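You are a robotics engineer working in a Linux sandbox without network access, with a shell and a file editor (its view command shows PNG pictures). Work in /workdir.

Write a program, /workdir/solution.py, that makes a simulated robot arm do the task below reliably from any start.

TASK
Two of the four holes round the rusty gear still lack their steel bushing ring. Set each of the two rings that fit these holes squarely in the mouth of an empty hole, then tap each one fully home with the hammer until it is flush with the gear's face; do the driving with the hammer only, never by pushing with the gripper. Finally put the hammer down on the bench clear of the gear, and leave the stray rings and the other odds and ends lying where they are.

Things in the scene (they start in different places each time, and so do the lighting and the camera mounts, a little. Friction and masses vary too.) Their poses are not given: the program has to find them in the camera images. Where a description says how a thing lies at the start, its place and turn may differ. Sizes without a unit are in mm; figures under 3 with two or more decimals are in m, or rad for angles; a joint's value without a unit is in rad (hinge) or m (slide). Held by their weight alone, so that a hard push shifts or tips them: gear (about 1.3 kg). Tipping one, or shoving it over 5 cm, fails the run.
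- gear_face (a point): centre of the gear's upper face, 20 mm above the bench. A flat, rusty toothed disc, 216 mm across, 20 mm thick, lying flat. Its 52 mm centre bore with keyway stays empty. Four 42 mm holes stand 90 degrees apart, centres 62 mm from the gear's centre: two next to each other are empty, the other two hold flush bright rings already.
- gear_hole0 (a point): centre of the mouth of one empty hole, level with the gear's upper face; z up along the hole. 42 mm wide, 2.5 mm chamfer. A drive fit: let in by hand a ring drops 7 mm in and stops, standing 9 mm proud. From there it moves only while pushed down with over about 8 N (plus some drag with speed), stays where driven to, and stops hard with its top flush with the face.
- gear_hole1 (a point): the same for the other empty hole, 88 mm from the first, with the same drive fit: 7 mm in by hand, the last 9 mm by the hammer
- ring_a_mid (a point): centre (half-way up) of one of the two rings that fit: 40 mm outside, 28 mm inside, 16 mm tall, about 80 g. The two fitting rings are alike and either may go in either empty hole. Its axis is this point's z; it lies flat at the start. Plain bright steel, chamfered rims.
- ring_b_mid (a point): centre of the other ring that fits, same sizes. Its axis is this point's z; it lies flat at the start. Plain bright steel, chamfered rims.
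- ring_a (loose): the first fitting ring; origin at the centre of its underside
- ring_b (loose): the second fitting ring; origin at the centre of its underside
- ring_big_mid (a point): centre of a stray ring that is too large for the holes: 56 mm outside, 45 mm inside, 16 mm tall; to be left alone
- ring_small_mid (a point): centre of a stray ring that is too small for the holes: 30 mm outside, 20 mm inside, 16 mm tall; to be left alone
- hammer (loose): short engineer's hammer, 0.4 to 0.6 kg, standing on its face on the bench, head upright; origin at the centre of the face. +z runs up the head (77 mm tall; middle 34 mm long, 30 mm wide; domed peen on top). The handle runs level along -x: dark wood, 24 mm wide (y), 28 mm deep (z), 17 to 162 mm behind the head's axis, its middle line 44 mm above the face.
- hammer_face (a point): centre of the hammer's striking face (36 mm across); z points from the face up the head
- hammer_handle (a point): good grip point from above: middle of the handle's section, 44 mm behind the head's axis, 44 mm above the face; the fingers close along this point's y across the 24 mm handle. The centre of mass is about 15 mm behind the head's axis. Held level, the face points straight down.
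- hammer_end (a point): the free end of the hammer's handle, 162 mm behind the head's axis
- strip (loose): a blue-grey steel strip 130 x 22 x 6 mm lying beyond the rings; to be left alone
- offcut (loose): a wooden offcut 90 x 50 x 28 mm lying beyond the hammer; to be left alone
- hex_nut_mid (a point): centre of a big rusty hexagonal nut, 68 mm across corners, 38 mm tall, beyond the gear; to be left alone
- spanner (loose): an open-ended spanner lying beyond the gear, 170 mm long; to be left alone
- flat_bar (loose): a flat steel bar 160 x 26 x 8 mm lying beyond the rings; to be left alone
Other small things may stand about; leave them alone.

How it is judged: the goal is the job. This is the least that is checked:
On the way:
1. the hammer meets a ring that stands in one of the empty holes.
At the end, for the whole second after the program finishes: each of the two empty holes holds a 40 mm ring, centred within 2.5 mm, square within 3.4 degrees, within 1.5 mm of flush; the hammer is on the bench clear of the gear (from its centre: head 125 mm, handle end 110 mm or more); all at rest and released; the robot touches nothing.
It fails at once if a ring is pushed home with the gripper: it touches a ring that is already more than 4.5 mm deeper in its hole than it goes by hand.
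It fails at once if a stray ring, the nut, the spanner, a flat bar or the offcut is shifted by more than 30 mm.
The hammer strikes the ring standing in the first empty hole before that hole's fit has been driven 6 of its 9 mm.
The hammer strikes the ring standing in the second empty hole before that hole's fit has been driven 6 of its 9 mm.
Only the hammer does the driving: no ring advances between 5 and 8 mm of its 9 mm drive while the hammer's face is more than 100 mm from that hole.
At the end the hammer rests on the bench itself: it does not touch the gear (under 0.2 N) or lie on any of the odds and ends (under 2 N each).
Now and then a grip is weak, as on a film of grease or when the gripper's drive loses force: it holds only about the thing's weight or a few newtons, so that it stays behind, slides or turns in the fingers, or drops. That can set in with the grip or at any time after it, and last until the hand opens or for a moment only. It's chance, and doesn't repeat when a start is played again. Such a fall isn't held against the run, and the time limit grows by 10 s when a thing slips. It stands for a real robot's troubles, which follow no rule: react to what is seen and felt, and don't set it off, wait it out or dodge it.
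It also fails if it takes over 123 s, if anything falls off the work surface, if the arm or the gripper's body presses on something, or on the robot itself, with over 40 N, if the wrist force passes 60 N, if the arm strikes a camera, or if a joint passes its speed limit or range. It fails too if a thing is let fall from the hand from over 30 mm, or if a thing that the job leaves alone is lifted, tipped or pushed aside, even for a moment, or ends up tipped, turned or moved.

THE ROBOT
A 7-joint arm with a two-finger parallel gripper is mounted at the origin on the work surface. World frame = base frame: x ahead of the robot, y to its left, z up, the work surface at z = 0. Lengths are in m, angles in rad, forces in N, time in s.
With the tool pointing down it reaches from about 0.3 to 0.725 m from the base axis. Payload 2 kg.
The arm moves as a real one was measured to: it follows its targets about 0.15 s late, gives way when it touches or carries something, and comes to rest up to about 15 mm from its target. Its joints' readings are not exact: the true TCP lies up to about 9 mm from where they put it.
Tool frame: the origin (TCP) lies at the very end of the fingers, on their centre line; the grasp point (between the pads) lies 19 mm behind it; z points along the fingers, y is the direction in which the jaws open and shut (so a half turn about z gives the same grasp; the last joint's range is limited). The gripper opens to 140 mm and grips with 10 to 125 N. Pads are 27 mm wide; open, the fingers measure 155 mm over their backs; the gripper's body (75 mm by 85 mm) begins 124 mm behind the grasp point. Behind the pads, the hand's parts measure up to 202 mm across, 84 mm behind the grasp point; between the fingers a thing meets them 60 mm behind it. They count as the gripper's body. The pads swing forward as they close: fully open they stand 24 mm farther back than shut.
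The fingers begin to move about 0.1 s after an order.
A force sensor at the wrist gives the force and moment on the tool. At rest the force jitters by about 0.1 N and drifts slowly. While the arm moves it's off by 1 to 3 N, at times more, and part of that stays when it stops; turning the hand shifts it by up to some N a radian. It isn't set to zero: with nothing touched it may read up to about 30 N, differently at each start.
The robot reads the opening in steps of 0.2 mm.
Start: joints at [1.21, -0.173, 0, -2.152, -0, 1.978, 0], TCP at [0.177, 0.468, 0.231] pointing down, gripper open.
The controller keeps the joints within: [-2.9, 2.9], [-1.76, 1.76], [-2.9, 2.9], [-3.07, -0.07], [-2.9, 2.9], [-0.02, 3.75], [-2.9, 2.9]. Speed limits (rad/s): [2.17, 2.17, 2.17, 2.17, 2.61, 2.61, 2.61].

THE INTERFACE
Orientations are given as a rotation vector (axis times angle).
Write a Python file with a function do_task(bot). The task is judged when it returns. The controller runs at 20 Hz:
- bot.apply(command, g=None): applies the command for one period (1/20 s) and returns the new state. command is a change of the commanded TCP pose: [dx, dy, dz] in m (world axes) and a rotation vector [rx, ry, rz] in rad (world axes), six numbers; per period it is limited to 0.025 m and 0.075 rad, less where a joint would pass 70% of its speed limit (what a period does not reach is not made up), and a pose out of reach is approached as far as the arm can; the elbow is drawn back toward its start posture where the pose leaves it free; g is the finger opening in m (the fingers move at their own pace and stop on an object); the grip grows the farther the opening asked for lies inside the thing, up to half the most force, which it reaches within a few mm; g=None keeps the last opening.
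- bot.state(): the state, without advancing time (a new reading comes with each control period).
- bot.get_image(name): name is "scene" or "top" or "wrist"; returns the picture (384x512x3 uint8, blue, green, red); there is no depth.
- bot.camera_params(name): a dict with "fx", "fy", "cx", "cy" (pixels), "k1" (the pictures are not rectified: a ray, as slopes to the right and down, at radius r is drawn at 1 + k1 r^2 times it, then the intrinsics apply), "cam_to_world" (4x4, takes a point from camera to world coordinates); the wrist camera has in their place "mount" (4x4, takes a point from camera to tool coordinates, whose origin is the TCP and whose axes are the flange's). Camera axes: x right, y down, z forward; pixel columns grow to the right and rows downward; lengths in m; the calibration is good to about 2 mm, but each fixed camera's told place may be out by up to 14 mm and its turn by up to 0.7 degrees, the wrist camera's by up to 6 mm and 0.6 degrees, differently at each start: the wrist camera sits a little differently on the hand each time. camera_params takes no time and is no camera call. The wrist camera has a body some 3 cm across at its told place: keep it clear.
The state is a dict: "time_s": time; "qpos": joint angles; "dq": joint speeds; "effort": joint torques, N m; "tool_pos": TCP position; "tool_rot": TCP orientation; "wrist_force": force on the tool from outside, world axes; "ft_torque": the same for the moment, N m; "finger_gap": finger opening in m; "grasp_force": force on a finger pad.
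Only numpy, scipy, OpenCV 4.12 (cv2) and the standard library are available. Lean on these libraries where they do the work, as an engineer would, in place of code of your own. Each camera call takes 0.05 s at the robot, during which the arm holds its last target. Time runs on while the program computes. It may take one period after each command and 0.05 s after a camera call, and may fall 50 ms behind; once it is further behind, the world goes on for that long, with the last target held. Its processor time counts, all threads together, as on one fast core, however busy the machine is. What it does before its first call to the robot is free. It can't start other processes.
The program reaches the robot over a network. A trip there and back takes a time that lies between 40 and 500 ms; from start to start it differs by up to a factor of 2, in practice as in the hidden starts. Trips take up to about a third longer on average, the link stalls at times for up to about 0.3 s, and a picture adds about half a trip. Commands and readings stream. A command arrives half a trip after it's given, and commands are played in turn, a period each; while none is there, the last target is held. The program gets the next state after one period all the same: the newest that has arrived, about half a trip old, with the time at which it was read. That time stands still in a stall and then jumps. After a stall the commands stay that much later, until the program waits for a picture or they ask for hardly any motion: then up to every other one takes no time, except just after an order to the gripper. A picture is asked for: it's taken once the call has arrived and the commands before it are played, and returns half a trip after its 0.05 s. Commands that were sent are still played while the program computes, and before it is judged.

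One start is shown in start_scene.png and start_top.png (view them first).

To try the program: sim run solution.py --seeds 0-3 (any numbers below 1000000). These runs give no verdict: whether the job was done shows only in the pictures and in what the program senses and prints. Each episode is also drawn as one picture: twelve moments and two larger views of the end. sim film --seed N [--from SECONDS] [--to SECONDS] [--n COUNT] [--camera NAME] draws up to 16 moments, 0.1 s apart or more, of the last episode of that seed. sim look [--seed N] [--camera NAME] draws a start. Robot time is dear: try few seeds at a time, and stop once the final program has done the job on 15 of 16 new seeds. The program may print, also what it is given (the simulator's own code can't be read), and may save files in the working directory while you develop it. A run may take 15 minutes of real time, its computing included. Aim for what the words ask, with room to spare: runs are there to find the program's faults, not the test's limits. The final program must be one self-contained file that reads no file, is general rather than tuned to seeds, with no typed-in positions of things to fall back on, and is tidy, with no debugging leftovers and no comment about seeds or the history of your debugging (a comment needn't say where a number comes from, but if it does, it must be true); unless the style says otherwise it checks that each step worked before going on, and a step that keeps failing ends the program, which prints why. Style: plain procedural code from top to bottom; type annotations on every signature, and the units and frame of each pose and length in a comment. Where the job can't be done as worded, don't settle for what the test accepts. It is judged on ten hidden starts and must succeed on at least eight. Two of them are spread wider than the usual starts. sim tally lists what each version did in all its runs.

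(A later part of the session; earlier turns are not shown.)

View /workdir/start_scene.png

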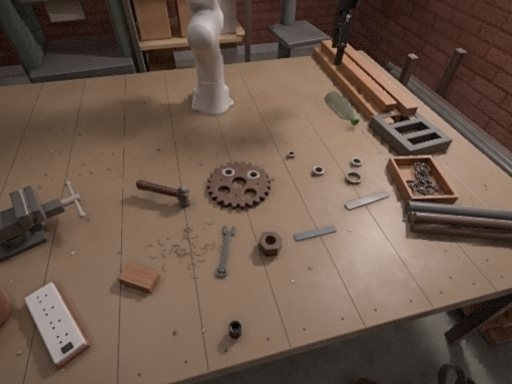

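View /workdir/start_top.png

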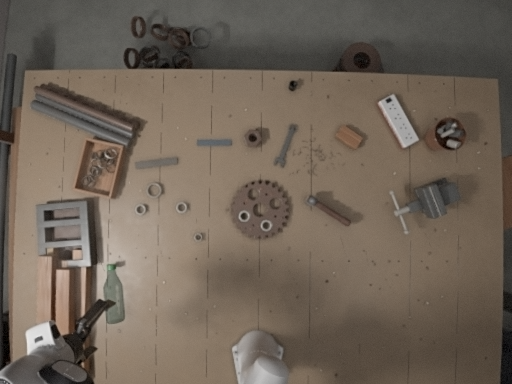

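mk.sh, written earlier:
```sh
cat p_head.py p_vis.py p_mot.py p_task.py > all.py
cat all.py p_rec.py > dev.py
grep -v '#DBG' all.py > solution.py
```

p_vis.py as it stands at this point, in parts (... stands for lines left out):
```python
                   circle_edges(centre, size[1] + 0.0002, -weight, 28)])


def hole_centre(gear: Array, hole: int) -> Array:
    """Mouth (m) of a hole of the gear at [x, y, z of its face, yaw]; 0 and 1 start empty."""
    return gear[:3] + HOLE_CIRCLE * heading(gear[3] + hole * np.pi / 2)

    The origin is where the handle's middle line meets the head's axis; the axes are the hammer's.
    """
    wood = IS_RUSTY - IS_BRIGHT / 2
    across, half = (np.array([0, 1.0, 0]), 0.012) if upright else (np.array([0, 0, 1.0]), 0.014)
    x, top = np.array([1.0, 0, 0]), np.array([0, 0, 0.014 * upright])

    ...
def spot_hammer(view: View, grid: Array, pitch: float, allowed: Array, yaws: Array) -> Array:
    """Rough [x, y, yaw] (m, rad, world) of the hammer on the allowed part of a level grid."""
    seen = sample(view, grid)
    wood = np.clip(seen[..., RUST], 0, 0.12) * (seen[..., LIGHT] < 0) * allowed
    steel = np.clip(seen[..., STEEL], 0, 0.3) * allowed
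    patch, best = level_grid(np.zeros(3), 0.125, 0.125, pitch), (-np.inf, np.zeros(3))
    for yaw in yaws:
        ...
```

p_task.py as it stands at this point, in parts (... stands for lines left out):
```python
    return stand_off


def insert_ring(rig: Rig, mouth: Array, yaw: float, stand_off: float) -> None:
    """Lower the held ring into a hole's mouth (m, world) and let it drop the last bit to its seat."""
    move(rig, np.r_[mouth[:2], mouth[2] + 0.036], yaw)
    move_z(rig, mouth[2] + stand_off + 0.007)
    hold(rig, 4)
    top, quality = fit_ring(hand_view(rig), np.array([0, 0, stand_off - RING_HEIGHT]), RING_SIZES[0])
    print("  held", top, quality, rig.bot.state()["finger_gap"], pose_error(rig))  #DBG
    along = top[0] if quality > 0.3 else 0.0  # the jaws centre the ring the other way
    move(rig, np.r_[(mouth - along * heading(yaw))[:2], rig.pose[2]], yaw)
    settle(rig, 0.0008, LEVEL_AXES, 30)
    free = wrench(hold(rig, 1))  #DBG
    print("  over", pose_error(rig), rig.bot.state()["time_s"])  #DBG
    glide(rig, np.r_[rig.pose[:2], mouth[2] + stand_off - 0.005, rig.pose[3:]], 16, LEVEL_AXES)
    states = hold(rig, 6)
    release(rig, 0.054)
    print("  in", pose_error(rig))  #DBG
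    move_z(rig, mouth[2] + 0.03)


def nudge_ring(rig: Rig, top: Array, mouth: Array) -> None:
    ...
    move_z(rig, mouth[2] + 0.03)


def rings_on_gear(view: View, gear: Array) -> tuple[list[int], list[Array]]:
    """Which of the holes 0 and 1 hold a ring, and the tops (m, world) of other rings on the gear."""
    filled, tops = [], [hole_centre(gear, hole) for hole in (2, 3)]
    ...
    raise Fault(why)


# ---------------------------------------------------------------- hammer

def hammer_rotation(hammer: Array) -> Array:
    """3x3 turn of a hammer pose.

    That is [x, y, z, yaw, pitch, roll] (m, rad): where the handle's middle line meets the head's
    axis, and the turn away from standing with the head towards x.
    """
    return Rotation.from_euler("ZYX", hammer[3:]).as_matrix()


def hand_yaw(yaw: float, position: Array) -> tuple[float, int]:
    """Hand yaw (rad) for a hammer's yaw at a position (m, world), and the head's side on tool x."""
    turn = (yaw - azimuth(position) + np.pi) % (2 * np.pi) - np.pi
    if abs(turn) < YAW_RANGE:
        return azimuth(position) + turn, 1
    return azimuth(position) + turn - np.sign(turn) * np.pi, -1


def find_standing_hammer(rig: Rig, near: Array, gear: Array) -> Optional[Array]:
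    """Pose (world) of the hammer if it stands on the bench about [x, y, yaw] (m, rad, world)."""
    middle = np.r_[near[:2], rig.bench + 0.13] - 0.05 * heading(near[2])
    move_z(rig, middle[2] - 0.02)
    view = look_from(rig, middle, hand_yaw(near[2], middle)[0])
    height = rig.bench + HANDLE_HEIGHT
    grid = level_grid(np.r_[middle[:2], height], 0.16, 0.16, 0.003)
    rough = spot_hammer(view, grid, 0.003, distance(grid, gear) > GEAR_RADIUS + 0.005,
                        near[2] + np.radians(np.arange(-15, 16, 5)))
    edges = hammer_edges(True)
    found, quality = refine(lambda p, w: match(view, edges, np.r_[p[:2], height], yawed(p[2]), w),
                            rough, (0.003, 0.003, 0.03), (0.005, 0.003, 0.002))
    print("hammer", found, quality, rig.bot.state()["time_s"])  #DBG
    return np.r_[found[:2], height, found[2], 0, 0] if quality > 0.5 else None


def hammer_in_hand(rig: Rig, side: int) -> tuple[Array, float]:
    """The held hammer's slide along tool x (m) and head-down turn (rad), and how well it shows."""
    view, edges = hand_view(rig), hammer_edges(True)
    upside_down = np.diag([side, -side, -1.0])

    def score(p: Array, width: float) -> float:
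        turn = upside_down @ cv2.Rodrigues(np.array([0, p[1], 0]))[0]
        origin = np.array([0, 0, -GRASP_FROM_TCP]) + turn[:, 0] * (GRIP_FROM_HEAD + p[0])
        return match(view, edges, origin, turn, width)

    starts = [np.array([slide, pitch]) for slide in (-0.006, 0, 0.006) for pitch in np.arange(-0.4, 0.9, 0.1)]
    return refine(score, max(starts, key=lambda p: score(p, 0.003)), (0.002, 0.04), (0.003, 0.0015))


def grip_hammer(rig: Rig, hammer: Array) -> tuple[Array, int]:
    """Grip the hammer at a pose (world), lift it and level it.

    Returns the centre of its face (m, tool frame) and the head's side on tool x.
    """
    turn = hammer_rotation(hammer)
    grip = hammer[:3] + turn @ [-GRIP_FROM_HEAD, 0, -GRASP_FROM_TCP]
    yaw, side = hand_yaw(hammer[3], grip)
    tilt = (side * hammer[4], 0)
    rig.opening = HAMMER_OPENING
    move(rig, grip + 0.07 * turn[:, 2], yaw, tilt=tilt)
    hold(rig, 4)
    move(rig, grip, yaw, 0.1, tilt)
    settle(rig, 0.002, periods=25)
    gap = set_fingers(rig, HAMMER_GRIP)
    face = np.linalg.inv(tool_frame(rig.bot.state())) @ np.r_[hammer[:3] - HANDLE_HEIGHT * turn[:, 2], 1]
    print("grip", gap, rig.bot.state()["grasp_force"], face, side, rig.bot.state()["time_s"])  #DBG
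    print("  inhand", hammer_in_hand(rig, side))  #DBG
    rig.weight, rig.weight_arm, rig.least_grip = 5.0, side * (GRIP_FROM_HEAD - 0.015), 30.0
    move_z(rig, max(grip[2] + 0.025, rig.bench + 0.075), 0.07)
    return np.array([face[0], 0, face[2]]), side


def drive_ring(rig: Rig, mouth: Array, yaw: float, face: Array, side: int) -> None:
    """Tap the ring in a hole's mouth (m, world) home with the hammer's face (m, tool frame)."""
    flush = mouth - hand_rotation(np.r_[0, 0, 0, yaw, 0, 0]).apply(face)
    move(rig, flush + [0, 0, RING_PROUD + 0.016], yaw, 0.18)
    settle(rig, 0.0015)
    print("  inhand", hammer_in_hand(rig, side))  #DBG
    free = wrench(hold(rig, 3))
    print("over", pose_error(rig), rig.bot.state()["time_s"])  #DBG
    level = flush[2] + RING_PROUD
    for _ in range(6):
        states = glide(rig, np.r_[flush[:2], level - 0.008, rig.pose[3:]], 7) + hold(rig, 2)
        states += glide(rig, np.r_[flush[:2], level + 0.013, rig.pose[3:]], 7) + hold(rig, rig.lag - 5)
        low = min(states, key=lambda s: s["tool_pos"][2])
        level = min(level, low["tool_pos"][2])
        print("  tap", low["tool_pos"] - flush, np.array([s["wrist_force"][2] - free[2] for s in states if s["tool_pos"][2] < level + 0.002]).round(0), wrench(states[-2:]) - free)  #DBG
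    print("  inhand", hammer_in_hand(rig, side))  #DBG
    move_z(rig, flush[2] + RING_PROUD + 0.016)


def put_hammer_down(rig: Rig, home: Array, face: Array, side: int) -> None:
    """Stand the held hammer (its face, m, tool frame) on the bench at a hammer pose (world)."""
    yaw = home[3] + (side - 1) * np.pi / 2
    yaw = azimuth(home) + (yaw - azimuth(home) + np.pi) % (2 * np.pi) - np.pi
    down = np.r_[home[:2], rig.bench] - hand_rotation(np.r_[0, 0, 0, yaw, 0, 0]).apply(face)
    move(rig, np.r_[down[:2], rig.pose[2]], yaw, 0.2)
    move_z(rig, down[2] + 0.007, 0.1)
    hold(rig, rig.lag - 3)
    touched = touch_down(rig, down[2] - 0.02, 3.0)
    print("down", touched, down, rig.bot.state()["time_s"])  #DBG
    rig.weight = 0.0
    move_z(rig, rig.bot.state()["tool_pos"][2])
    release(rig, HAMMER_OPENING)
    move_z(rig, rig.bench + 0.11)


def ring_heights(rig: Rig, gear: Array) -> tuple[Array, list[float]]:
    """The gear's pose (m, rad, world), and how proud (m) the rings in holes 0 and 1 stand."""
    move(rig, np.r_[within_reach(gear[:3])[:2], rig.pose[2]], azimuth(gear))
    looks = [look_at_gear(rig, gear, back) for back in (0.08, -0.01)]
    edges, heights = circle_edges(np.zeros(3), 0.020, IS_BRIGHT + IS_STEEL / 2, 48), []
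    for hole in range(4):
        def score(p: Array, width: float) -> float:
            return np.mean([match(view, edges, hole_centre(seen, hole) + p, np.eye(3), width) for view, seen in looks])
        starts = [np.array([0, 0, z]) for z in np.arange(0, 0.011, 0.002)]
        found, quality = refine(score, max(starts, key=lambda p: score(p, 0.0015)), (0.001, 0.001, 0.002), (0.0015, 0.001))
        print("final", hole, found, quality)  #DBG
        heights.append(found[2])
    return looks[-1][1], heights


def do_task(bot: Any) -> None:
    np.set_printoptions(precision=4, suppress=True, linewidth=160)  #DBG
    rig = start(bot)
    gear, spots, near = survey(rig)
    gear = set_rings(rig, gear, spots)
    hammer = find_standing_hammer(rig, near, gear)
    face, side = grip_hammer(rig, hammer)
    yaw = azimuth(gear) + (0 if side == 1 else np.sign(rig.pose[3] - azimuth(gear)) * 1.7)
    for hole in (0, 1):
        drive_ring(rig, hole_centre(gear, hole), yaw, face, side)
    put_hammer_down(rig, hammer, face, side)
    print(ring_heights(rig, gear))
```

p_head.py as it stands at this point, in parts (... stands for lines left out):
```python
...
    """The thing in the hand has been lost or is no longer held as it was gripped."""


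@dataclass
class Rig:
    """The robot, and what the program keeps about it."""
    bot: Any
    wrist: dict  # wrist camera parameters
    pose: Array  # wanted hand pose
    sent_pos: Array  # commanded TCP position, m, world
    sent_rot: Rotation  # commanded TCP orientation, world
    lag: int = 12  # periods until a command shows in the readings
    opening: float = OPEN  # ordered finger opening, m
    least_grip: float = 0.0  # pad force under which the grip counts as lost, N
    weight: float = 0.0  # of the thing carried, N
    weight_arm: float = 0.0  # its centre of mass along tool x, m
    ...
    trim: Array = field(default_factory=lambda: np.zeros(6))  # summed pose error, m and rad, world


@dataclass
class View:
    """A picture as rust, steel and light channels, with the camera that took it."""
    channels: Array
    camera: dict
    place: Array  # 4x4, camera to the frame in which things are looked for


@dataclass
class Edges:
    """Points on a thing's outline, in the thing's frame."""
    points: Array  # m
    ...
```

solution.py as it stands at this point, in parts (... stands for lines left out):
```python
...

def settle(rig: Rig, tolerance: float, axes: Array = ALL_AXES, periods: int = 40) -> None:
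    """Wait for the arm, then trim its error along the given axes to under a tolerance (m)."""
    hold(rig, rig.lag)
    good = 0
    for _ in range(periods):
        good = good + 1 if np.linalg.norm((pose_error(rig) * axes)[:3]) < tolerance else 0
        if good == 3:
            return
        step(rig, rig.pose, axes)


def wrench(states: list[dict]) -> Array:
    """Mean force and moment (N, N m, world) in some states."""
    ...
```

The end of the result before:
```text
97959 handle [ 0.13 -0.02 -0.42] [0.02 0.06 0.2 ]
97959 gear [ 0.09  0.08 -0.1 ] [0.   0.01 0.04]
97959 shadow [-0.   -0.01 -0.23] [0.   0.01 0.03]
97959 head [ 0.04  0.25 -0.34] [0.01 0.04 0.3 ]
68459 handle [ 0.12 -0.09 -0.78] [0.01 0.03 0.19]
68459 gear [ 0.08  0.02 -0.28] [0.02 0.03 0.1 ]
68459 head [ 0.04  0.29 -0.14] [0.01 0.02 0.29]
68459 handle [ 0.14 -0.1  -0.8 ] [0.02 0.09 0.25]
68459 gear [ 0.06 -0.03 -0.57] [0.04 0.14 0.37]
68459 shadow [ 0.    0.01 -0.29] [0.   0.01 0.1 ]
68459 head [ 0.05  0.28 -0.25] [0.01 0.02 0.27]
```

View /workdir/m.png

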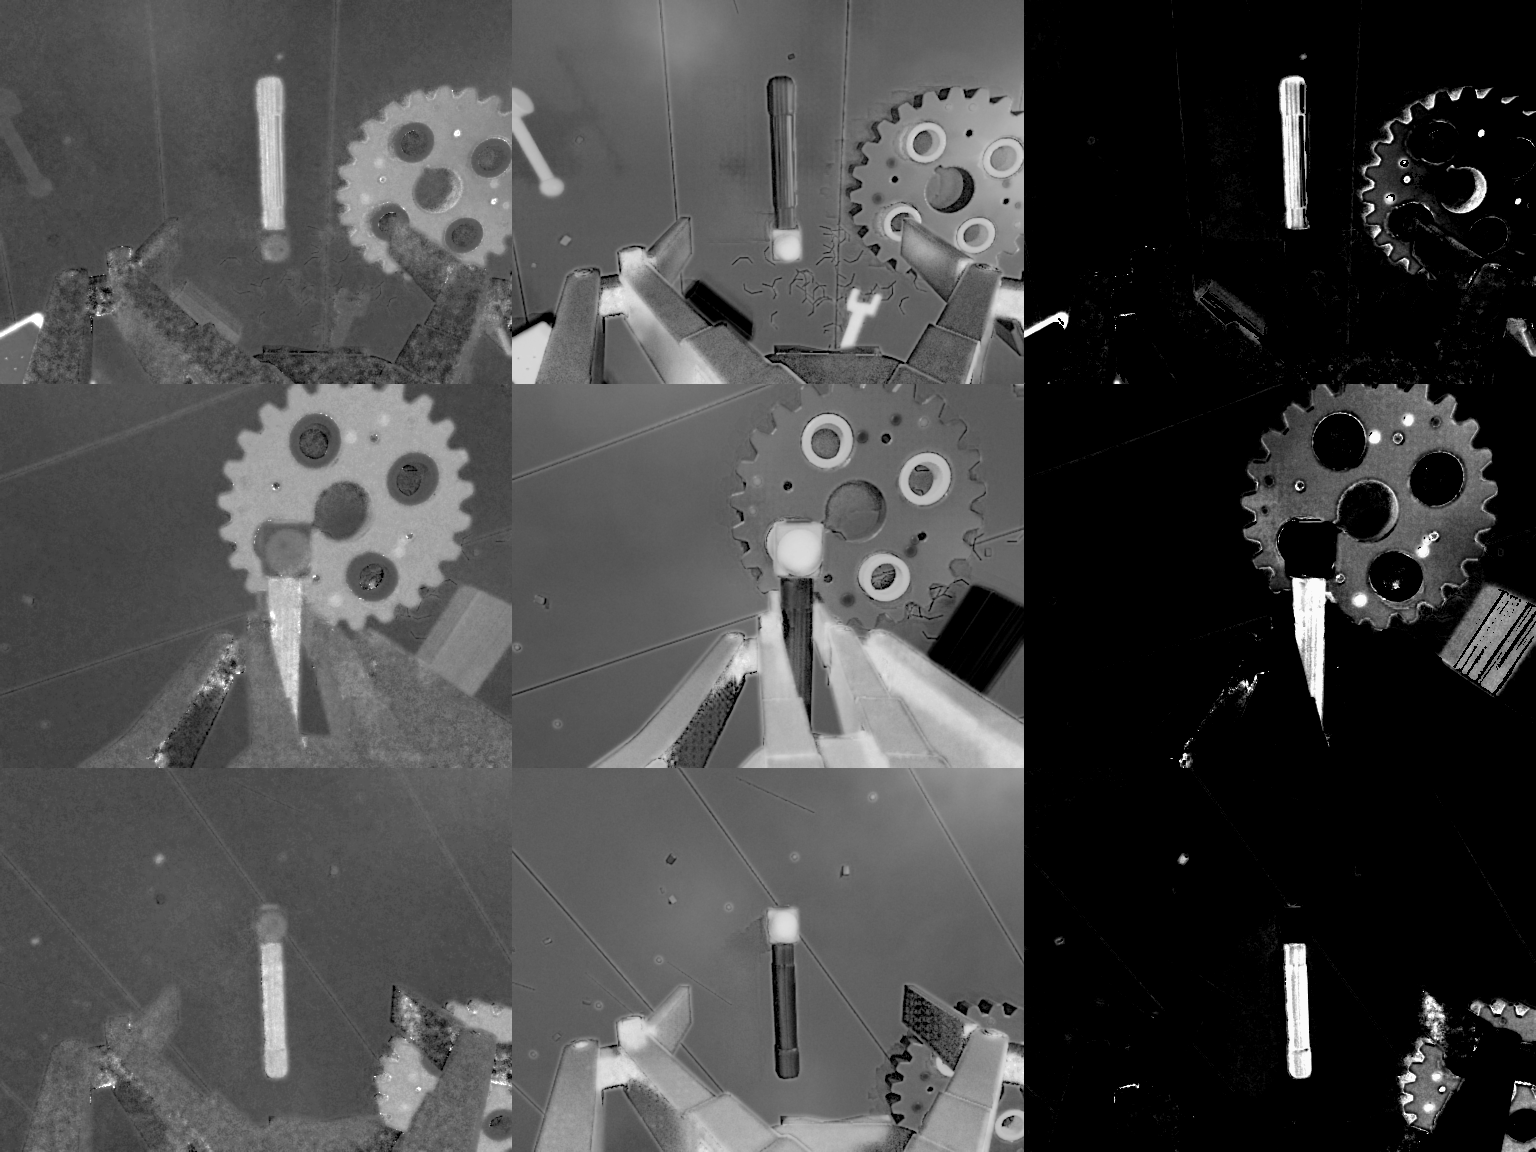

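```bash
cd /workdir; python - <<'E'
s=open('p_vis.py').read()
s=s.replace('''    wood = np.clip(seen[..., RUST], 0, 0.12) * (seen[..., LIGHT] < 0) * allowed
''','''    rust, red = seen[..., RUST], (seen[..., RUST] - seen[..., STEEL]) / 2
    wood = np.clip((rust + np.minimum(rust, red)) / 2, 0, 0.12) * (seen[..., LIGHT] < 0) * allowed
''').replace("wood = IS_RUSTY - IS_BRIGHT / 2\n","wood = IS_RUSTY - IS_STEEL / 3 - IS_BRIGHT / 2\n")
s=s.replace('''def hole_centre''','''def rim_edges() -> Edges:
    """The outer rim of a fitting ring's top, about its centre."""
    return circle_edges(np.zeros(3), RING_SIZES[0][0], IS_BRIGHT + IS_STEEL / 2, 48)


def hole_centre''')
open('p_vis.py','w').write(s)
s=open('p_task.py').read()
s=s.replace('''    top, quality = fit_ring(hand_view(rig), np.array([0, 0, stand_off - RING_HEIGHT]), RING_SIZES[0])
    print("  held", top, quality, rig.bot.state()["finger_gap"], pose_error(rig))  #DBG
    along = top[0] if quality > 0.3 else 0.0  # the jaws centre the ring the other way
''','''    along = ring_in_hand(rig, stand_off)
''')
s=s.replace('''def insert_ring(rig: Rig, mouth: Array, yaw: float, stand_off: float) -> None:
    """Lower the held ring into a hole's mouth (m, world) and let it drop the last bit to its seat."""''','''def ring_in_hand(rig: Rig, stand_off: float) -> float:
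    """Where the held ring sits along tool x (m); the jaws centre it the other way."""
    view, edges = hand_view(rig), ring_edges(np.zeros(3), RING_SIZES[0])
    places = np.arange(-0.012, 0.012, 0.00025)
    scores = [match(view, edges, np.array([x, 0, stand_off - RING_HEIGHT]), np.eye(3), 0.0015)
              for x in places]
    print("  held", places[np.argmax(scores)], max(scores), rig.bot.state()["finger_gap"])  #DBG
    return places[np.argmax(scores)] if max(scores) > 0.25 else 0.0


def insert_ring(rig: Rig, mouth: Array, yaw: float, stand_off: float) -> bool:
    """Lower the held ring into a hole's mouth (m, world) and let it drop the last bit to its seat.

    Returns whether it went down freely.
    """''')
s=s.replace('''    free = wrench(hold(rig, 1))  #DBG
''','')
s=s.replace('''    states = hold(rig, 6)
    release(rig, 0.054)
    print("  in", pose_error(rig))  #DBG
    move_z(rig, mouth[2] + 0.03)
''','''    hold(rig, rig.lag)
    short = -pose_error(rig)[2]
    print("  in", pose_error(rig))  #DBG
    if short > 0.002:
        move_z(rig, rig.pose[2] + short)
    release(rig, 0.054)
    move_z(rig, mouth[2] + 0.03)
    return short < 0.003
''')
a=s.index('def rings_on_gear');b=s.index('# ---------------------------------------------------------------- hammer')
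s=s[:a]+'''def rings_on_gear(view: View, gear: Array, doubted: Optional[int]) -> tuple[list[int], list[Array]]:
    """Which of the holes 0 and 1 hold a ring, and the tops (m, world) of other rings on the gear.

    A ring at the doubted hole counts as one of the others.
    """
    filled, tops = [], [hole_centre(gear, hole) for hole in (2, 3)]
    for hole in (0, 1):
        seat = hole_centre(gear, hole) + [0, 0, RING_PROUD]
        offset, quality = refine(lambda p, w: match(view, rim_edges(), seat + [*p, 0], np.eye(3), w),
                                 np.zeros(2), (0.002, 0.002), (0.002, 0.001))
        print("  seat", hole, offset, quality)  #DBG
        if quality > 0.5 and np.linalg.norm(offset) < 0.0032 and hole != doubted:
            filled.append(hole)
            tops.append(seat)
    grid = level_grid(gear[:3] + [0, 0, RING_HEIGHT], 0.15, 0.15, 0.002)
    spots = spot_rings(view, grid, 0.002, distance(grid, gear) < GEAR_RADIUS, 5)
    return filled, [ring for ring in fitting_rings(view, spots, 0.5)
                    if all(np.linalg.norm(project(view, ring) - project(view, top)) > 15 for top in tops)]


def set_rings(rig: Rig, gear: Array, spots: list[Array]) -> Array:
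    """Stand a ring in each empty hole; returns the gear's latest pose (m, rad, world)."""
    filled, loose, view, why = [], [], None, ""
    for _ in range(6):
        if loose:
            top = loose.pop(0)
        else:
            view, top = find_ring(rig, spots, gear)
        hole = min({0, 1} - set(filled), key=lambda h: distance(hole_centre(gear, h), top))
        mouth, doubted = hole_centre(gear, hole), None
        try:
            why = "a ring does not stand squarely in its hole"
            if distance(top, mouth) < 0.013:
                nudge_ring(rig, top, mouth)
            else:
                on_bench = distance(top, gear) > GEAR_RADIUS
                stand_off = pick_ring(rig, top, free_yaw(view, top, gear), on_bench)
                doubted = None if insert_ring(rig, mouth, azimuth(gear), stand_off) else hole
        except Fault as fault:
            why, lost_at = str(fault), np.array(rig.bot.state()["tool_pos"])
            print(f"Setting a ring: {why}; looking for it again.")
            release(rig, RING_OPENING)
            move_z(rig, rig.bench + 0.07)
            spots.insert(0, lost_at)
            if distance(lost_at, gear) > GEAR_RADIUS + 0.07:
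                continue
        view, gear = look_at_gear(rig, gear)
        count = len(filled) + len(loose)
        filled, loose = rings_on_gear(view, gear, doubted)
        print("gear", gear, filled, loose, rig.bot.state()["time_s"])  #DBG
        if len(filled) == 2:
            return gear
        if len(filled) + len(loose) > count:
            spots[:] = [spot for spot in spots if distance(spot, gear) > GEAR_RADIUS]
    raise Fault(why)


'''+s[b:]
a=s.index('def hammer_rotation')
s=s[:a]+'''def hammer_rotation(hammer: Array) -> Array:
    """3x3 turn of a hammer pose.

    That is [x, y, z, yaw, pitch, roll] (m, rad): where the handle's middle line meets the head's
    axis, and the turn away from standing with the head towards x.
    """
    return Rotation.from_euler("ZYX", hammer[3:]).as_matrix()


def hand_yaw(yaw: float, position: Array) -> tuple[float, int]:
    """Hand yaw (rad) for a hammer's yaw at a position (m, world), and the head's side on tool x."""
    turn = (yaw - azimuth(position) + np.pi) % (2 * np.pi) - np.pi
    if abs(turn) < YAW_RANGE:
        return azimuth(position) + turn, 1
    return azimuth(position) + turn - np.sign(turn) * np.pi, -1


def look_at_hammer(rig: Rig, near: Array, turns: Array, aside: float = 0.0) -> tuple[View, Array]:
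    """Look from aside (m) of a hammer near [x, y, yaw], trying it at some turns (rad) from that.

    Returns the wrist picture and a better [x, y, yaw] (m, rad, world).
    """
    middle = np.r_[near[:2], rig.bench + 0.14] - 0.05 * heading(near[2])
    if rig.pose[2] < middle[2] - 0.04:
        move_z(rig, middle[2] - 0.03)
    view = look_from(rig, middle + aside * heading(near[2] + np.pi / 2), hand_yaw(near[2], middle)[0])
    grid = level_grid(np.r_[middle[:2], rig.bench + HANDLE_HEIGHT], 0.18, 0.18, 0.004)
    return view, spot_hammer(view, grid, 0.004, np.ones(grid.shape[:2]), near[2] + turns)


def find_standing_hammer(rig: Rig, near: Array) -> Array:
    """Pose (world) of the hammer, which stands on the bench near [x, y, yaw] (m, rad, world)."""
    view, rough = look_at_hammer(rig, near, np.radians(np.arange(-20, 21, 5)))
    edges, height = hammer_edges(True), rig.bench + HANDLE_HEIGHT
    found, quality = refine(lambda p, w: match(view, edges, np.r_[p[:2], height], yawed(p[2]), w),
                            rough, (0.003, 0.003, 0.03), (0.005, 0.003, 0.002))
    print("hammer", found, quality, rig.bot.state()["time_s"])  #DBG
    if quality < 0.5:
        raise Fault("the hammer does not show where it was expected")
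    return np.r_[found[:2], height, found[2], 0, 0]


def fit_fallen_hammer(views: list[View], rough: Array, bench: float) -> tuple[Array, float]:
    """Pose (world) of a hammer in any state near [x, y, yaw], and how well it shows in the views."""
    fits = []
    for roll in (0.0, np.pi / 2, -np.pi / 2):
        edges = hammer_edges(roll == 0)
        rest = HANDLE_HEIGHT if roll == 0 else 0.016

        def score(p: Array, width: float) -> float:  # p: the head's x, y, z, the yaw, the end's z
            turn = hammer_rotation(as_pose(p))
            return np.mean([match(view, edges, p[:3], turn, width) for view in views])

        def as_pose(p: Array) -> Array:
            return np.r_[p[:4], np.arcsin(np.clip((p[4] - p[2]) / HANDLE_LENGTH, -0.9, 0.9)), roll]

        eye, seen_at = views[-1].place[:3, 3], np.r_[rough[:2], bench + HANDLE_HEIGHT]
        starts = [np.r_[eye + (seen_at - eye) * (head - eye[2]) / (seen_at[2] - eye[2]), rough[2], end]
                  for head in bench + rest + np.array([0, 0.012, 0.025])
                  for end in (head, bench + 0.014, bench + 0.034)]
        found, quality = refine(score, max(starts, key=lambda p: score(p, 0.006)),
                                (0.004, 0.004, 0.008, 0.04, 0.008), (0.006, 0.003, 0.002))
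        print("  fallen", as_pose(found), quality)  #DBG
        fits.append((as_pose(found), quality))
    return max(fits, key=lambda fit: fit[1])


def find_fallen_hammer(rig: Rig, near: Array) -> Array:
    """Pose (world) of the hammer, which was let go near [x, y, yaw] (m, rad, world)."""
    for _ in range(2):
        first, near = look_at_hammer(rig, near, np.radians(np.arange(-90, 91, 10)), 0.035)
        second, near = look_at_hammer(rig, near, np.radians(np.arange(-12, 13, 4)), -0.045)
        hammer, quality = fit_fallen_hammer([first, second], near, rig.bench)
        if quality > 0.42:
            return hammer
        look_from(rig, np.array([0.25, 0.25, 0.2]), 0.8)
        near = hammer_from_above(top_view(rig), None)
    raise Fault("the hammer cannot be found")


def hammer_in_hand(view: View, side: int, slides: Array, pitches: Array) -> tuple[float, float, float]:
    """Which slide along the handle (m) and head-down turn (rad) fit the held hammer, and how well."""
    edges, fits = hammer_edges(True), []
    for pitch in pitches:
        turn = np.diag([side, -side, -1.0]) @ hammer_rotation(np.r_[0, 0, 0, 0, pitch, 0])
        for slide in slides:
            origin = np.array([0, 0, -GRASP_FROM_TCP]) + turn[:, 0] * (GRIP_FROM_HEAD + slide)
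            fits.append((slide, pitch, match(view, edges, origin, turn, 0.002)))
    return max(fits, key=lambda fit: fit[2])


def hammer_slide(rig: Rig, side: int) -> tuple[float, float]:
    """How far (m) the held hammer seems slid along its handle, and how well it shows."""
    slide, _, quality = hammer_in_hand(hand_view(rig), side, np.arange(-0.012, 0.012, 0.0005), [0.0])
    print("  inhand", slide, quality)  #DBG
    return slide, quality


def check_hold(rig: Rig, held: Hold) -> None:
    """Raise Slip unless the hammer looks in the hand as it did when it was gripped."""
    slide, quality = hammer_slide(rig, held.side)
    if abs(slide - held.slide) > 0.003 or quality < 0.65 * held.quality:
        raise Slip("the hammer has shifted in the fingers")


def grip_hammer(rig: Rig, hammer: Array) -> Hold:
    """Close the fingers on the handle of the hammer at a pose (world)."""
    if hammer[5] != 0:
        raise Fault("on its side")
    turn = hammer_rotation(hammer)
    grip = hammer[:3] + turn @ [-GRIP_FROM_HEAD, 0, -GRASP_FROM_TCP]
    yaw, side = hand_yaw(hammer[3], grip)
    tilt = (side * hammer[4], 0)
    rig.opening = HAMMER_OPENING
    move(rig, grip + 0.07 * turn[:, 2], yaw, tilt=tilt)
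    hold(rig, 4)
    move(rig, grip, yaw, 0.1, tilt)
    settle(rig, 0.002, periods=25)
    gap = set_fingers(rig, HAMMER_GRIP)
    face = np.linalg.inv(tool_frame(rig.bot.state())) @ np.r_[hammer[:3] - HANDLE_HEIGHT * turn[:, 2], 1]
    print("grip", gap, rig.bot.state()["grasp_force"], face, side, rig.bot.state()["time_s"])  #DBG
    return Hold(np.array([face[0], 0, face[2]]), side, *hammer_slide(rig, side))


def lift_hammer(rig: Rig, held: Hold) -> None:
    """Lift the gripped hammer, level, to where its face clears the standing rings."""
    rig.weight, rig.weight_arm, rig.least_grip = 5.0, held.side * (GRIP_FROM_HEAD - 0.015), 30.0
    height = rig.bench + GEAR_HEIGHT + RING_PROUD + 0.018 + held.face[2]
    move(rig, np.r_[rig.pose[:2], max(height, rig.pose[2] + 0.015)], rig.pose[3], 0.07)
    check_hold(rig, held)


def hand_over(point: Array, yaw: float, held: Hold) -> Array:
    """TCP position (m, world) that puts the hammer's face on a point (m, world) at a yaw (rad)."""
    return point - hand_rotation(np.r_[0, 0, 0, yaw, 0, 0]).apply(held.face)


def drive_ring(rig: Rig, mouth: Array, yaw: float, held: Hold) -> None:
    """Tap the ring in a hole's mouth (m, world) until blows no longer move it."""
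    flush = hand_over(mouth, yaw, held)
    aim, level, dead_blows = flush[:2], flush[2] + RING_PROUD, 0
    move(rig, np.r_[aim, level + 0.016], yaw, 0.18)
    settle(rig, 0.002, periods=20)
    check_hold(rig, held)
    print("over", pose_error(rig), rig.bot.state()["time_s"])  #DBG
    for blow in range(10):
        states = glide(rig, np.r_[aim, level - 0.008, rig.pose[3:]], 7) + hold(rig, 2)
        states += glide(rig, np.r_[aim, level + 0.013, rig.pose[3:]], 7) + hold(rig, rig.lag - 5)
        while states[-1]["tool_pos"][2] < level + 0.006 and len(states) < 40:
            states += hold(rig, 1)
        low = min((np.array(s["tool_pos"]) for s in states), key=lambda position: position[2])
        force = np.ptp([s["wrist_force"][2] for s in states])
        print("  tap", low - flush, force)  #DBG
        dead_blows = dead_blows + 1 if blow > 0 and level - low[2] < 0.0005 and force > 7 else 0
        aim, level = aim - 0.7 * np.clip((low - flush)[:2], -0.004, 0.004), low[2]
        if dead_blows == 2 or level < flush[2] - 0.006:
            break
    move_z(rig, flush[2] + RING_PROUD + 0.016)
    check_hold(rig, held)
    if level < flush[2] - 0.006:
        raise Slip("the hammer gives way in the fingers")
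    if dead_blows < 2:
        raise Fault("the blows do not bring the ring to its stop")


def lower_hammer(rig: Rig, lowest: float) -> None:
    """Sink until the hammer rests, at most to a TCP height (m, world), then let go and rise."""
    rig.least_grip = 0.0
    touched = touch_down(rig, lowest, 3.0)
    print("down", touched, lowest, rig.bot.state()["time_s"])  #DBG
    rig.weight = 0.0
    move_z(rig, rig.bot.state()["tool_pos"][2])
    release(rig, 0.030)  # the pads still keep it from toppling sideways while it settles
    rig.opening = HAMMER_OPENING
    hold(rig, 4)
    move_z(rig, rig.bench + 0.11)


def put_hammer_down(rig: Rig, home: Array, held: Hold) -> None:
    """Stand the held hammer on the bench at [x, y, yaw] (m, rad, world)."""
    turn = home[2] + (held.side - 1) * np.pi / 2 - azimuth(home)
    yaw = azimuth(home) + np.clip((turn + np.pi) % (2 * np.pi) - np.pi, -YAW_RANGE, YAW_RANGE)
    down = hand_over(np.r_[home[:2], rig.bench], yaw, held)
    move(rig, np.r_[down[:2], rig.pose[2]], yaw, 0.2)
    move_z(rig, down[2] + 0.007, 0.1)
    hold(rig, rig.lag - 3)
    lower_hammer(rig, down[2] - 0.012)


def abandon_hammer(rig: Rig, gear: Array, held: Hold) -> Array:
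    """Set down what is left in the hand after a slip; returns the hammer's rough [x, y, yaw]."""
    rig.least_grip = 0.0
    state = hold(rig, rig.lag)[-1]
    face = tool_frame(state) @ np.r_[held.face, 1]
    print("abandon", state["finger_gap"], state["grasp_force"], face)  #DBG
    if state["finger_gap"] > 0.018:
        over_gear = distance(face, gear) < GEAR_RADIUS + 0.015
        lower_hammer(rig, min(rig.pose[2], rig.bench + over_gear * GEAR_HEIGHT + held.face[2]))
    else:
        release(rig, HAMMER_GRIP)
        move_z(rig, rig.bench + 0.11)
    return np.r_[face[:2], rig.pose[3] + (held.side - 1) * np.pi / 2]


def clearance(hammer: Array, gear: Array) -> float:
    """Least distance (m) from the gear's centre to the line of a hammer at [x, y, yaw] (world)."""
    line = np.r_[hammer[:2], 0] - np.linspace(0, HANDLE_LENGTH, 12)[:, None] * heading(hammer[2])
    return distance(line, gear).min()


def parking_place(hammer: Array, gear: Array) -> Array:
    """The hammer's first place [x, y, yaw] (m, rad, world), moved off the gear if it was close."""
    away = heading(azimuth(hammer - 0.08 * heading(hammer[2]) - gear[:3]))
    while clearance(hammer, gear) < GEAR_RADIUS + 0.04:
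        hammer = hammer + 0.002 * away
    return hammer


def ring_heights(rig: Rig, gear: Array) -> tuple[Array, Array]:
    """The gear's pose (m, rad, world) and how proud (m) the rings in holes 0 and 1 stand."""
    move(rig, np.r_[gear[:2] - 0.08 * heading(azimuth(gear))[:2], rig.pose[2]], azimuth(gear))
    looks, edges, heights = [look_at_gear(rig, gear, back) for back in (0.08, -0.01)], rim_edges(), []
    for hole in (0, 1):
        def score(offset: Array, width: float) -> float:
            return np.mean([match(view, edges, hole_centre(seen, hole) + offset, np.eye(3), width)
                            for view, seen in looks])

        starts = [np.array([0, 0, z]) for z in np.arange(0, 0.011, 0.002)]
        offset, quality = refine(score, max(starts, key=lambda p: score(p, 0.0015)),
                                 (0.001, 0.001, 0.002), (0.0015, 0.001))
        print("final", hole, offset, quality, rig.bot.state()["time_s"])  #DBG
        if quality < 0.45:
            raise Fault("a ring is no longer in its hole")
        heights.append(offset[2])
    return looks[-1][1], np.array(heights)


def tap_rings_home(rig: Rig, gear: Array, near: Array) -> None:
    """Fetch the hammer from near [x, y, yaw] (m, rad, world), drive both rings, and put it back."""
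    hammer = find_standing_hammer(rig, near)
    home, proud, why = parking_place(hammer[[0, 1, 3]], gear), [0, 1], ""
    for _ in range(4):
        held = grip_hammer(rig, hammer)
        try:
            lift_hammer(rig, held)
            # Head outwards; if it is on the camera's side, sideways, so as to stay within reach.
            yaw = azimuth(gear) + (0 if held.side == 1 else np.copysign(1.7, rig.pose[3] - azimuth(gear)))
            while proud:
                drive_ring(rig, hole_centre(gear, proud[0]), yaw, held)
                proud.pop(0)
            put_hammer_down(rig, home, held)
        except Fault as fault:
            why = str(fault)
            print(f"Hammering: {why}; taking a new grip.")
            hammer = find_fallen_hammer(rig, abandon_hammer(rig, gear, held))
            if proud or clearance(hammer[[0, 1, 3]], gear) < GEAR_RADIUS + 0.025:
                continue
        gear, heights = ring_heights(rig, gear)
        proud = [hole for hole in (0, 1) if heights[hole] > 0.002]
        if not proud:
            return
        why = f"a ring still stands {1000 * heights.max():.1f} mm proud"
        print(f"Hammering: {why}; going again.")
        hammer = find_fallen_hammer(rig, home)
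    raise Fault(why)


def do_task(bot: Any) -> None:
    """Set both rings, tap them home and put the hammer down; prints why if it has to give up."""
    np.set_printoptions(precision=4, suppress=True, linewidth=160)  #DBG
    rig = start(bot)
    try:
        gear, ring_spots, hammer_spot = survey(rig)
        gear = set_rings(rig, gear, ring_spots)
        tap_rings_home(rig, gear, hammer_spot)
        print("Both rings are flush and the hammer is put down.")
    except Fault as fault:
        print(f"Giving up: {fault}.")
'''
open('p_task.py','w').write(s)
s=open('p_head.py').read()
s=s.replace('''@dataclass
class View''','''@dataclass
class Hold:
    """How the hammer sits in the hand."""
    face: Array  # centre of the striking face, m, tool frame
    side: int  # which way along tool x the head lies, 1 or -1
    slide: float  # where along its handle (m) the wrist picture showed it when gripped
    quality: float  # and how well


@dataclass
class View''')
open('p_head.py','w').write(s)
E
cat > p_inj.py <<'E'

# test only: skip the rings, and let the hammer go at chosen moments
def do_task(bot):
    import pickle, traceback, zlib
    np.set_printoptions(precision=4, suppress=True, linewidth=160)
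    class B:
        def __init__(s): s.log=[]; s.pics=[]; s.arm=None; s.on=False
        def state(s): return bot.state()
        def camera_params(s,n): return bot.camera_params(n)
        def apply(s,c,g=None):
            if s.arm is not None:
                s.arm-=1
                if s.arm<0: s.on=True; s.arm=None; print('INJECT',bot.state()['time_s'],bot.state()['tool_pos'])
            if g>0.025: s.on=False
            if s.on: g=0.0243 if bot.state()['finger_gap']>0 else g
            st=bot.apply(c,g); s.log.append((np.array(c),g,st)); return st
        def get_image(s,n):
            im=bot.get_image(n); s.pics.append((n,im,bot.state(),len(s.log))); return im
    b=B(); cams={n:bot.camera_params(n) for n in ('top','wrist','scene')}
    name='d/i_%05d.pkl'%(zlib.crc32(np.array(cams['top']['cam_to_world']).tobytes())%100000); print(name)
    try:
        rig=start(b); gear,_,near=survey(rig); hammer=find_standing_hammer(rig,near); home=parking_place(hammer[[0,1,3]],gear)
        for k in range(4):
            held=grip_hammer(rig,hammer)
            try:
                lift_hammer(rig,held)
                yaw = azimuth(gear) + (0 if held.side == 1 else np.copysign(1.7, rig.pose[3] - azimuth(gear)))
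                b.arm=[14,45,70,12][k]
                drive_ring(rig,hole_centre(gear,2+k%2),yaw,held); print('no slip'); break
            except Fault as f:
                print(f); hammer=find_fallen_hammer(rig,abandon_hammer(rig,gear,held)); print('HAMMER',hammer)
    except Exception: print(traceback.format_exc())
    pickle.dump((cams,b.log,b.pics),open(name,'wb'))
E
echo 'cat all.py p_inj.py > inj.py' >> mk.sh; sh mk.sh; sim run inj.py --seeds 4,5
```

```text
seed 4: ran (23.6 s, 0.54 s of it while the program computed)
  peaks (forces smoothed over 0.04 s; joint_speed as a share of its limit): {'wrist_N': 5.35, 'joint_speed': 0.48}
  printed:
    d/i_17244.pkl
    survey 0.2722 [0.6341 0.0099 0.0228 3.667 ] [-0.0685  0.0151 -0.2265] [ 0.0161 -0.0081  0.    ] [array([0.6592, 0.1965, 0.016 ]), array([0.4964, 0.1302, 0.016 ]), array([0.0518, 0.6707, 0.016 ])] [ 0.5882 -0.2715  0.8378]
    hammer [ 0.5987 -0.288   0.856 ] 0.7952444846116117 8.1
    grip 0.022154 61.274192333221436 [0.0404 0.0001 0.0238 1.    ] 1 11.0917
      inhand 0.0025000000000000126 0.6465219939173602
      inhand 0.0025000000000000126 0.6162945638100433
    INJECT 13.7667 [ 0.5761 -0.3044  0.0723]
    the grip fell to 0 N
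    abandon 0.024244 0.0 [ 0.6517 -0.1066  0.0542  1.    ]
    down None 0.0465958951051234 16.9167
      fallen [ 0.5719 -0.1517  0.0149  0.5768  0.0794  0.    ] 0.5850180193048702
      fallen [ 0.5736 -0.1504  0.0223  0.5789  0.0156  1.5708] 0.6276314181783946
      fallen [ 0.5731 -0.1503  0.0225  0.5818  0.0111 -1.5708] 0.7244317524198536
    HAMMER [ 0.5731 -0.1503  0.0225  0.5818  0.0111 -1.5708]
    Traceback (most recent call last):
      File "/workdir/inj.py", line 1098, in do_task
        held=grip_hammer(rig,hammer)
      File "/workdir/inj.py", line 905, in grip_hammer
        raise Fault("on its side")
    program.Fault: on its side
seed 5: ran (72.31 s, 0.97 s of it while the program computed)
  peaks (forces smoothed over 0.04 s; joint_speed as a share of its limit): {'wrist_N': 13.39, 'joint_speed': 0.28}
  printed:
    d/i_36184.pkl
    survey 0.3222 [0.6513 0.0096 0.0219 4.9459] [-0.0654  0.0171 -0.2243] [ 0.0063 -0.0054  0.    ] [array([0.5273, 0.4402, 0.016 ]), array([0.5452, 0.1838, 0.016 ]), array([0.0612, 0.6666, 0.016 ]), array([0.0978, 0.6493, 0.016 ]), array([0.1258, 0.5697, 0.016 ])] [ 0.592 -0.265  0.   ]
    hammer [ 0.5955 -0.2798 -0.0442] 0.8552134290419634 8.1583
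    grip 0.022154 61.73126517900528 [0.0407 0.0006 0.0242 1.    ] 1 11.3083
      inhand 0.0005000000000000109 0.6636285827958569
      inhand -0.002499999999999992 0.6792272389147516
    the hammer has shifted in the fingers
    abandon 0.021736000000000002 65.76874494552612 [ 0.596  -0.2788  0.0494  1.    ]
    down 0.03082308460738774 0.02612027190309379 17.1417
      fallen [ 0.5962 -0.2805  0.0423 -0.0258  0.0523  0.    ] 0.8464353388133412
      fallen [ 0.595  -0.2822  0.0604 -0.0446 -0.1035  1.5708] 0.5454688170241289
      fallen [ 0.5944 -0.2839  0.0623 -0.0537 -0.1176 -1.5708] 0.5471720976913066
    HAMMER [ 0.5962 -0.2805  0.0423 -0.0258  0.0523  0.    ]
    grip 0.022154 61.487932205200195 [0.0404 0.0003 0.026  1.    ] 1 26.3167
      inhand -0.0009999999999999905 0.6543390456695201
      inhand 1.0408340855860843e-17 0.6870865657331983
    INJECT 30.7333 [ 0.5497 -0.0044  0.0722]
      inhand 0.0025000000000000126 0.3094879547932843
    the hammer has shifted in the fingers
    abandon 0.024244 0.0 [ 0.594  -0.0055  0.0539  1.    ]
    down None 0.047934427483870404 34.2583
      fallen [ 0.5895 -0.0067  0.0659  0.022   0.011   0.    ] 0.7885986683623979
      fallen [ 0.5949 -0.0056  0.0633  0.0238 -0.0261  1.5708] 0.48895922453147544
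      fallen [ 0.5958 -0.0063  0.0597  0.0185  0.0102 -1.5708] 0.471319384718871
    HAMMER [ 0.5895 -0.0067  0.0659  0.022   0.011   0.    ]
    grip 0.021945000000000003 61.40356779098511 [0.0404 0.0005 0.0263 1.    ] 1 43.2417
      inhand -0.0019999999999999914 0.6991528306667021
      inhand -0.001499999999999991 0.7035518217009514
      inhand -0.001499999999999991 0.6896453316427266
    over [-0.0003  0.0011  0.0003 -0.0011 -0.0003 -0.0002] 47.725
      tap [-0.0031 -0.0017  0.0006] 4.670735098140231
    INJECT 49.075 [0.5983 0.0677 0.0743]
    the grip fell to 1 N
    abandon 0.024244 0.006457947310991585 [0.6439 0.0697 0.0412 1.    ]
    down None 0.04827810927586551 51.4583
      fallen [0.6377 0.0685 0.0658 0.0187 0.0176 0.    ] 0.7815426465881524
      fallen [ 0.6434  0.0695  0.0648  0.0181 -0.045   1.5708] 0.47668826226927913
      fallen [ 0.6438  0.0691  0.0648  0.0155 -0.04   -1.5708] 0.4884239687291515
    HAMMER [0.6377 0.0685 0.0658 0.0187 0.0176 0.    ]
    grip 0.021945000000000003 61.36812686920166 [0.0412 0.0004 0.0246 1.    ] 1 59.975
      inhand -0.0019999999999999914 0.65628236345925
      inhand -0.001499999999999991 0.6798505909874245
    INJECT 62.375 [0.5931 0.0639 0.0725]
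    the grip fell to 0 N
    abandon 0.024244 0.18255476991013708 [ 0.5928 -0.0053  0.054   1.    ]
    down None 0.04653061269764874 65.575
      fallen [ 0.5773 -0.0021  0.0636  0.0435 -0.2965  0.    ] 0.7966737534455992
      fallen [ 0.5785 -0.0028  0.0601  0.0325 -0.2771  1.5708] 0.5876396352877222
      fallen [ 0.5808 -0.0027  0.0569  0.0337 -0.2299 -1.5708] 0.5998394598322665
    HAMMER [ 0.5773 -0.0021  0.0636  0.0435 -0.2965  0.    ]
seed 4 drawn, picture: /workdir/pics/film_9_4.png
seed 5 drawn, picture: /workdir/pics/film_9_5.png
2 run
```

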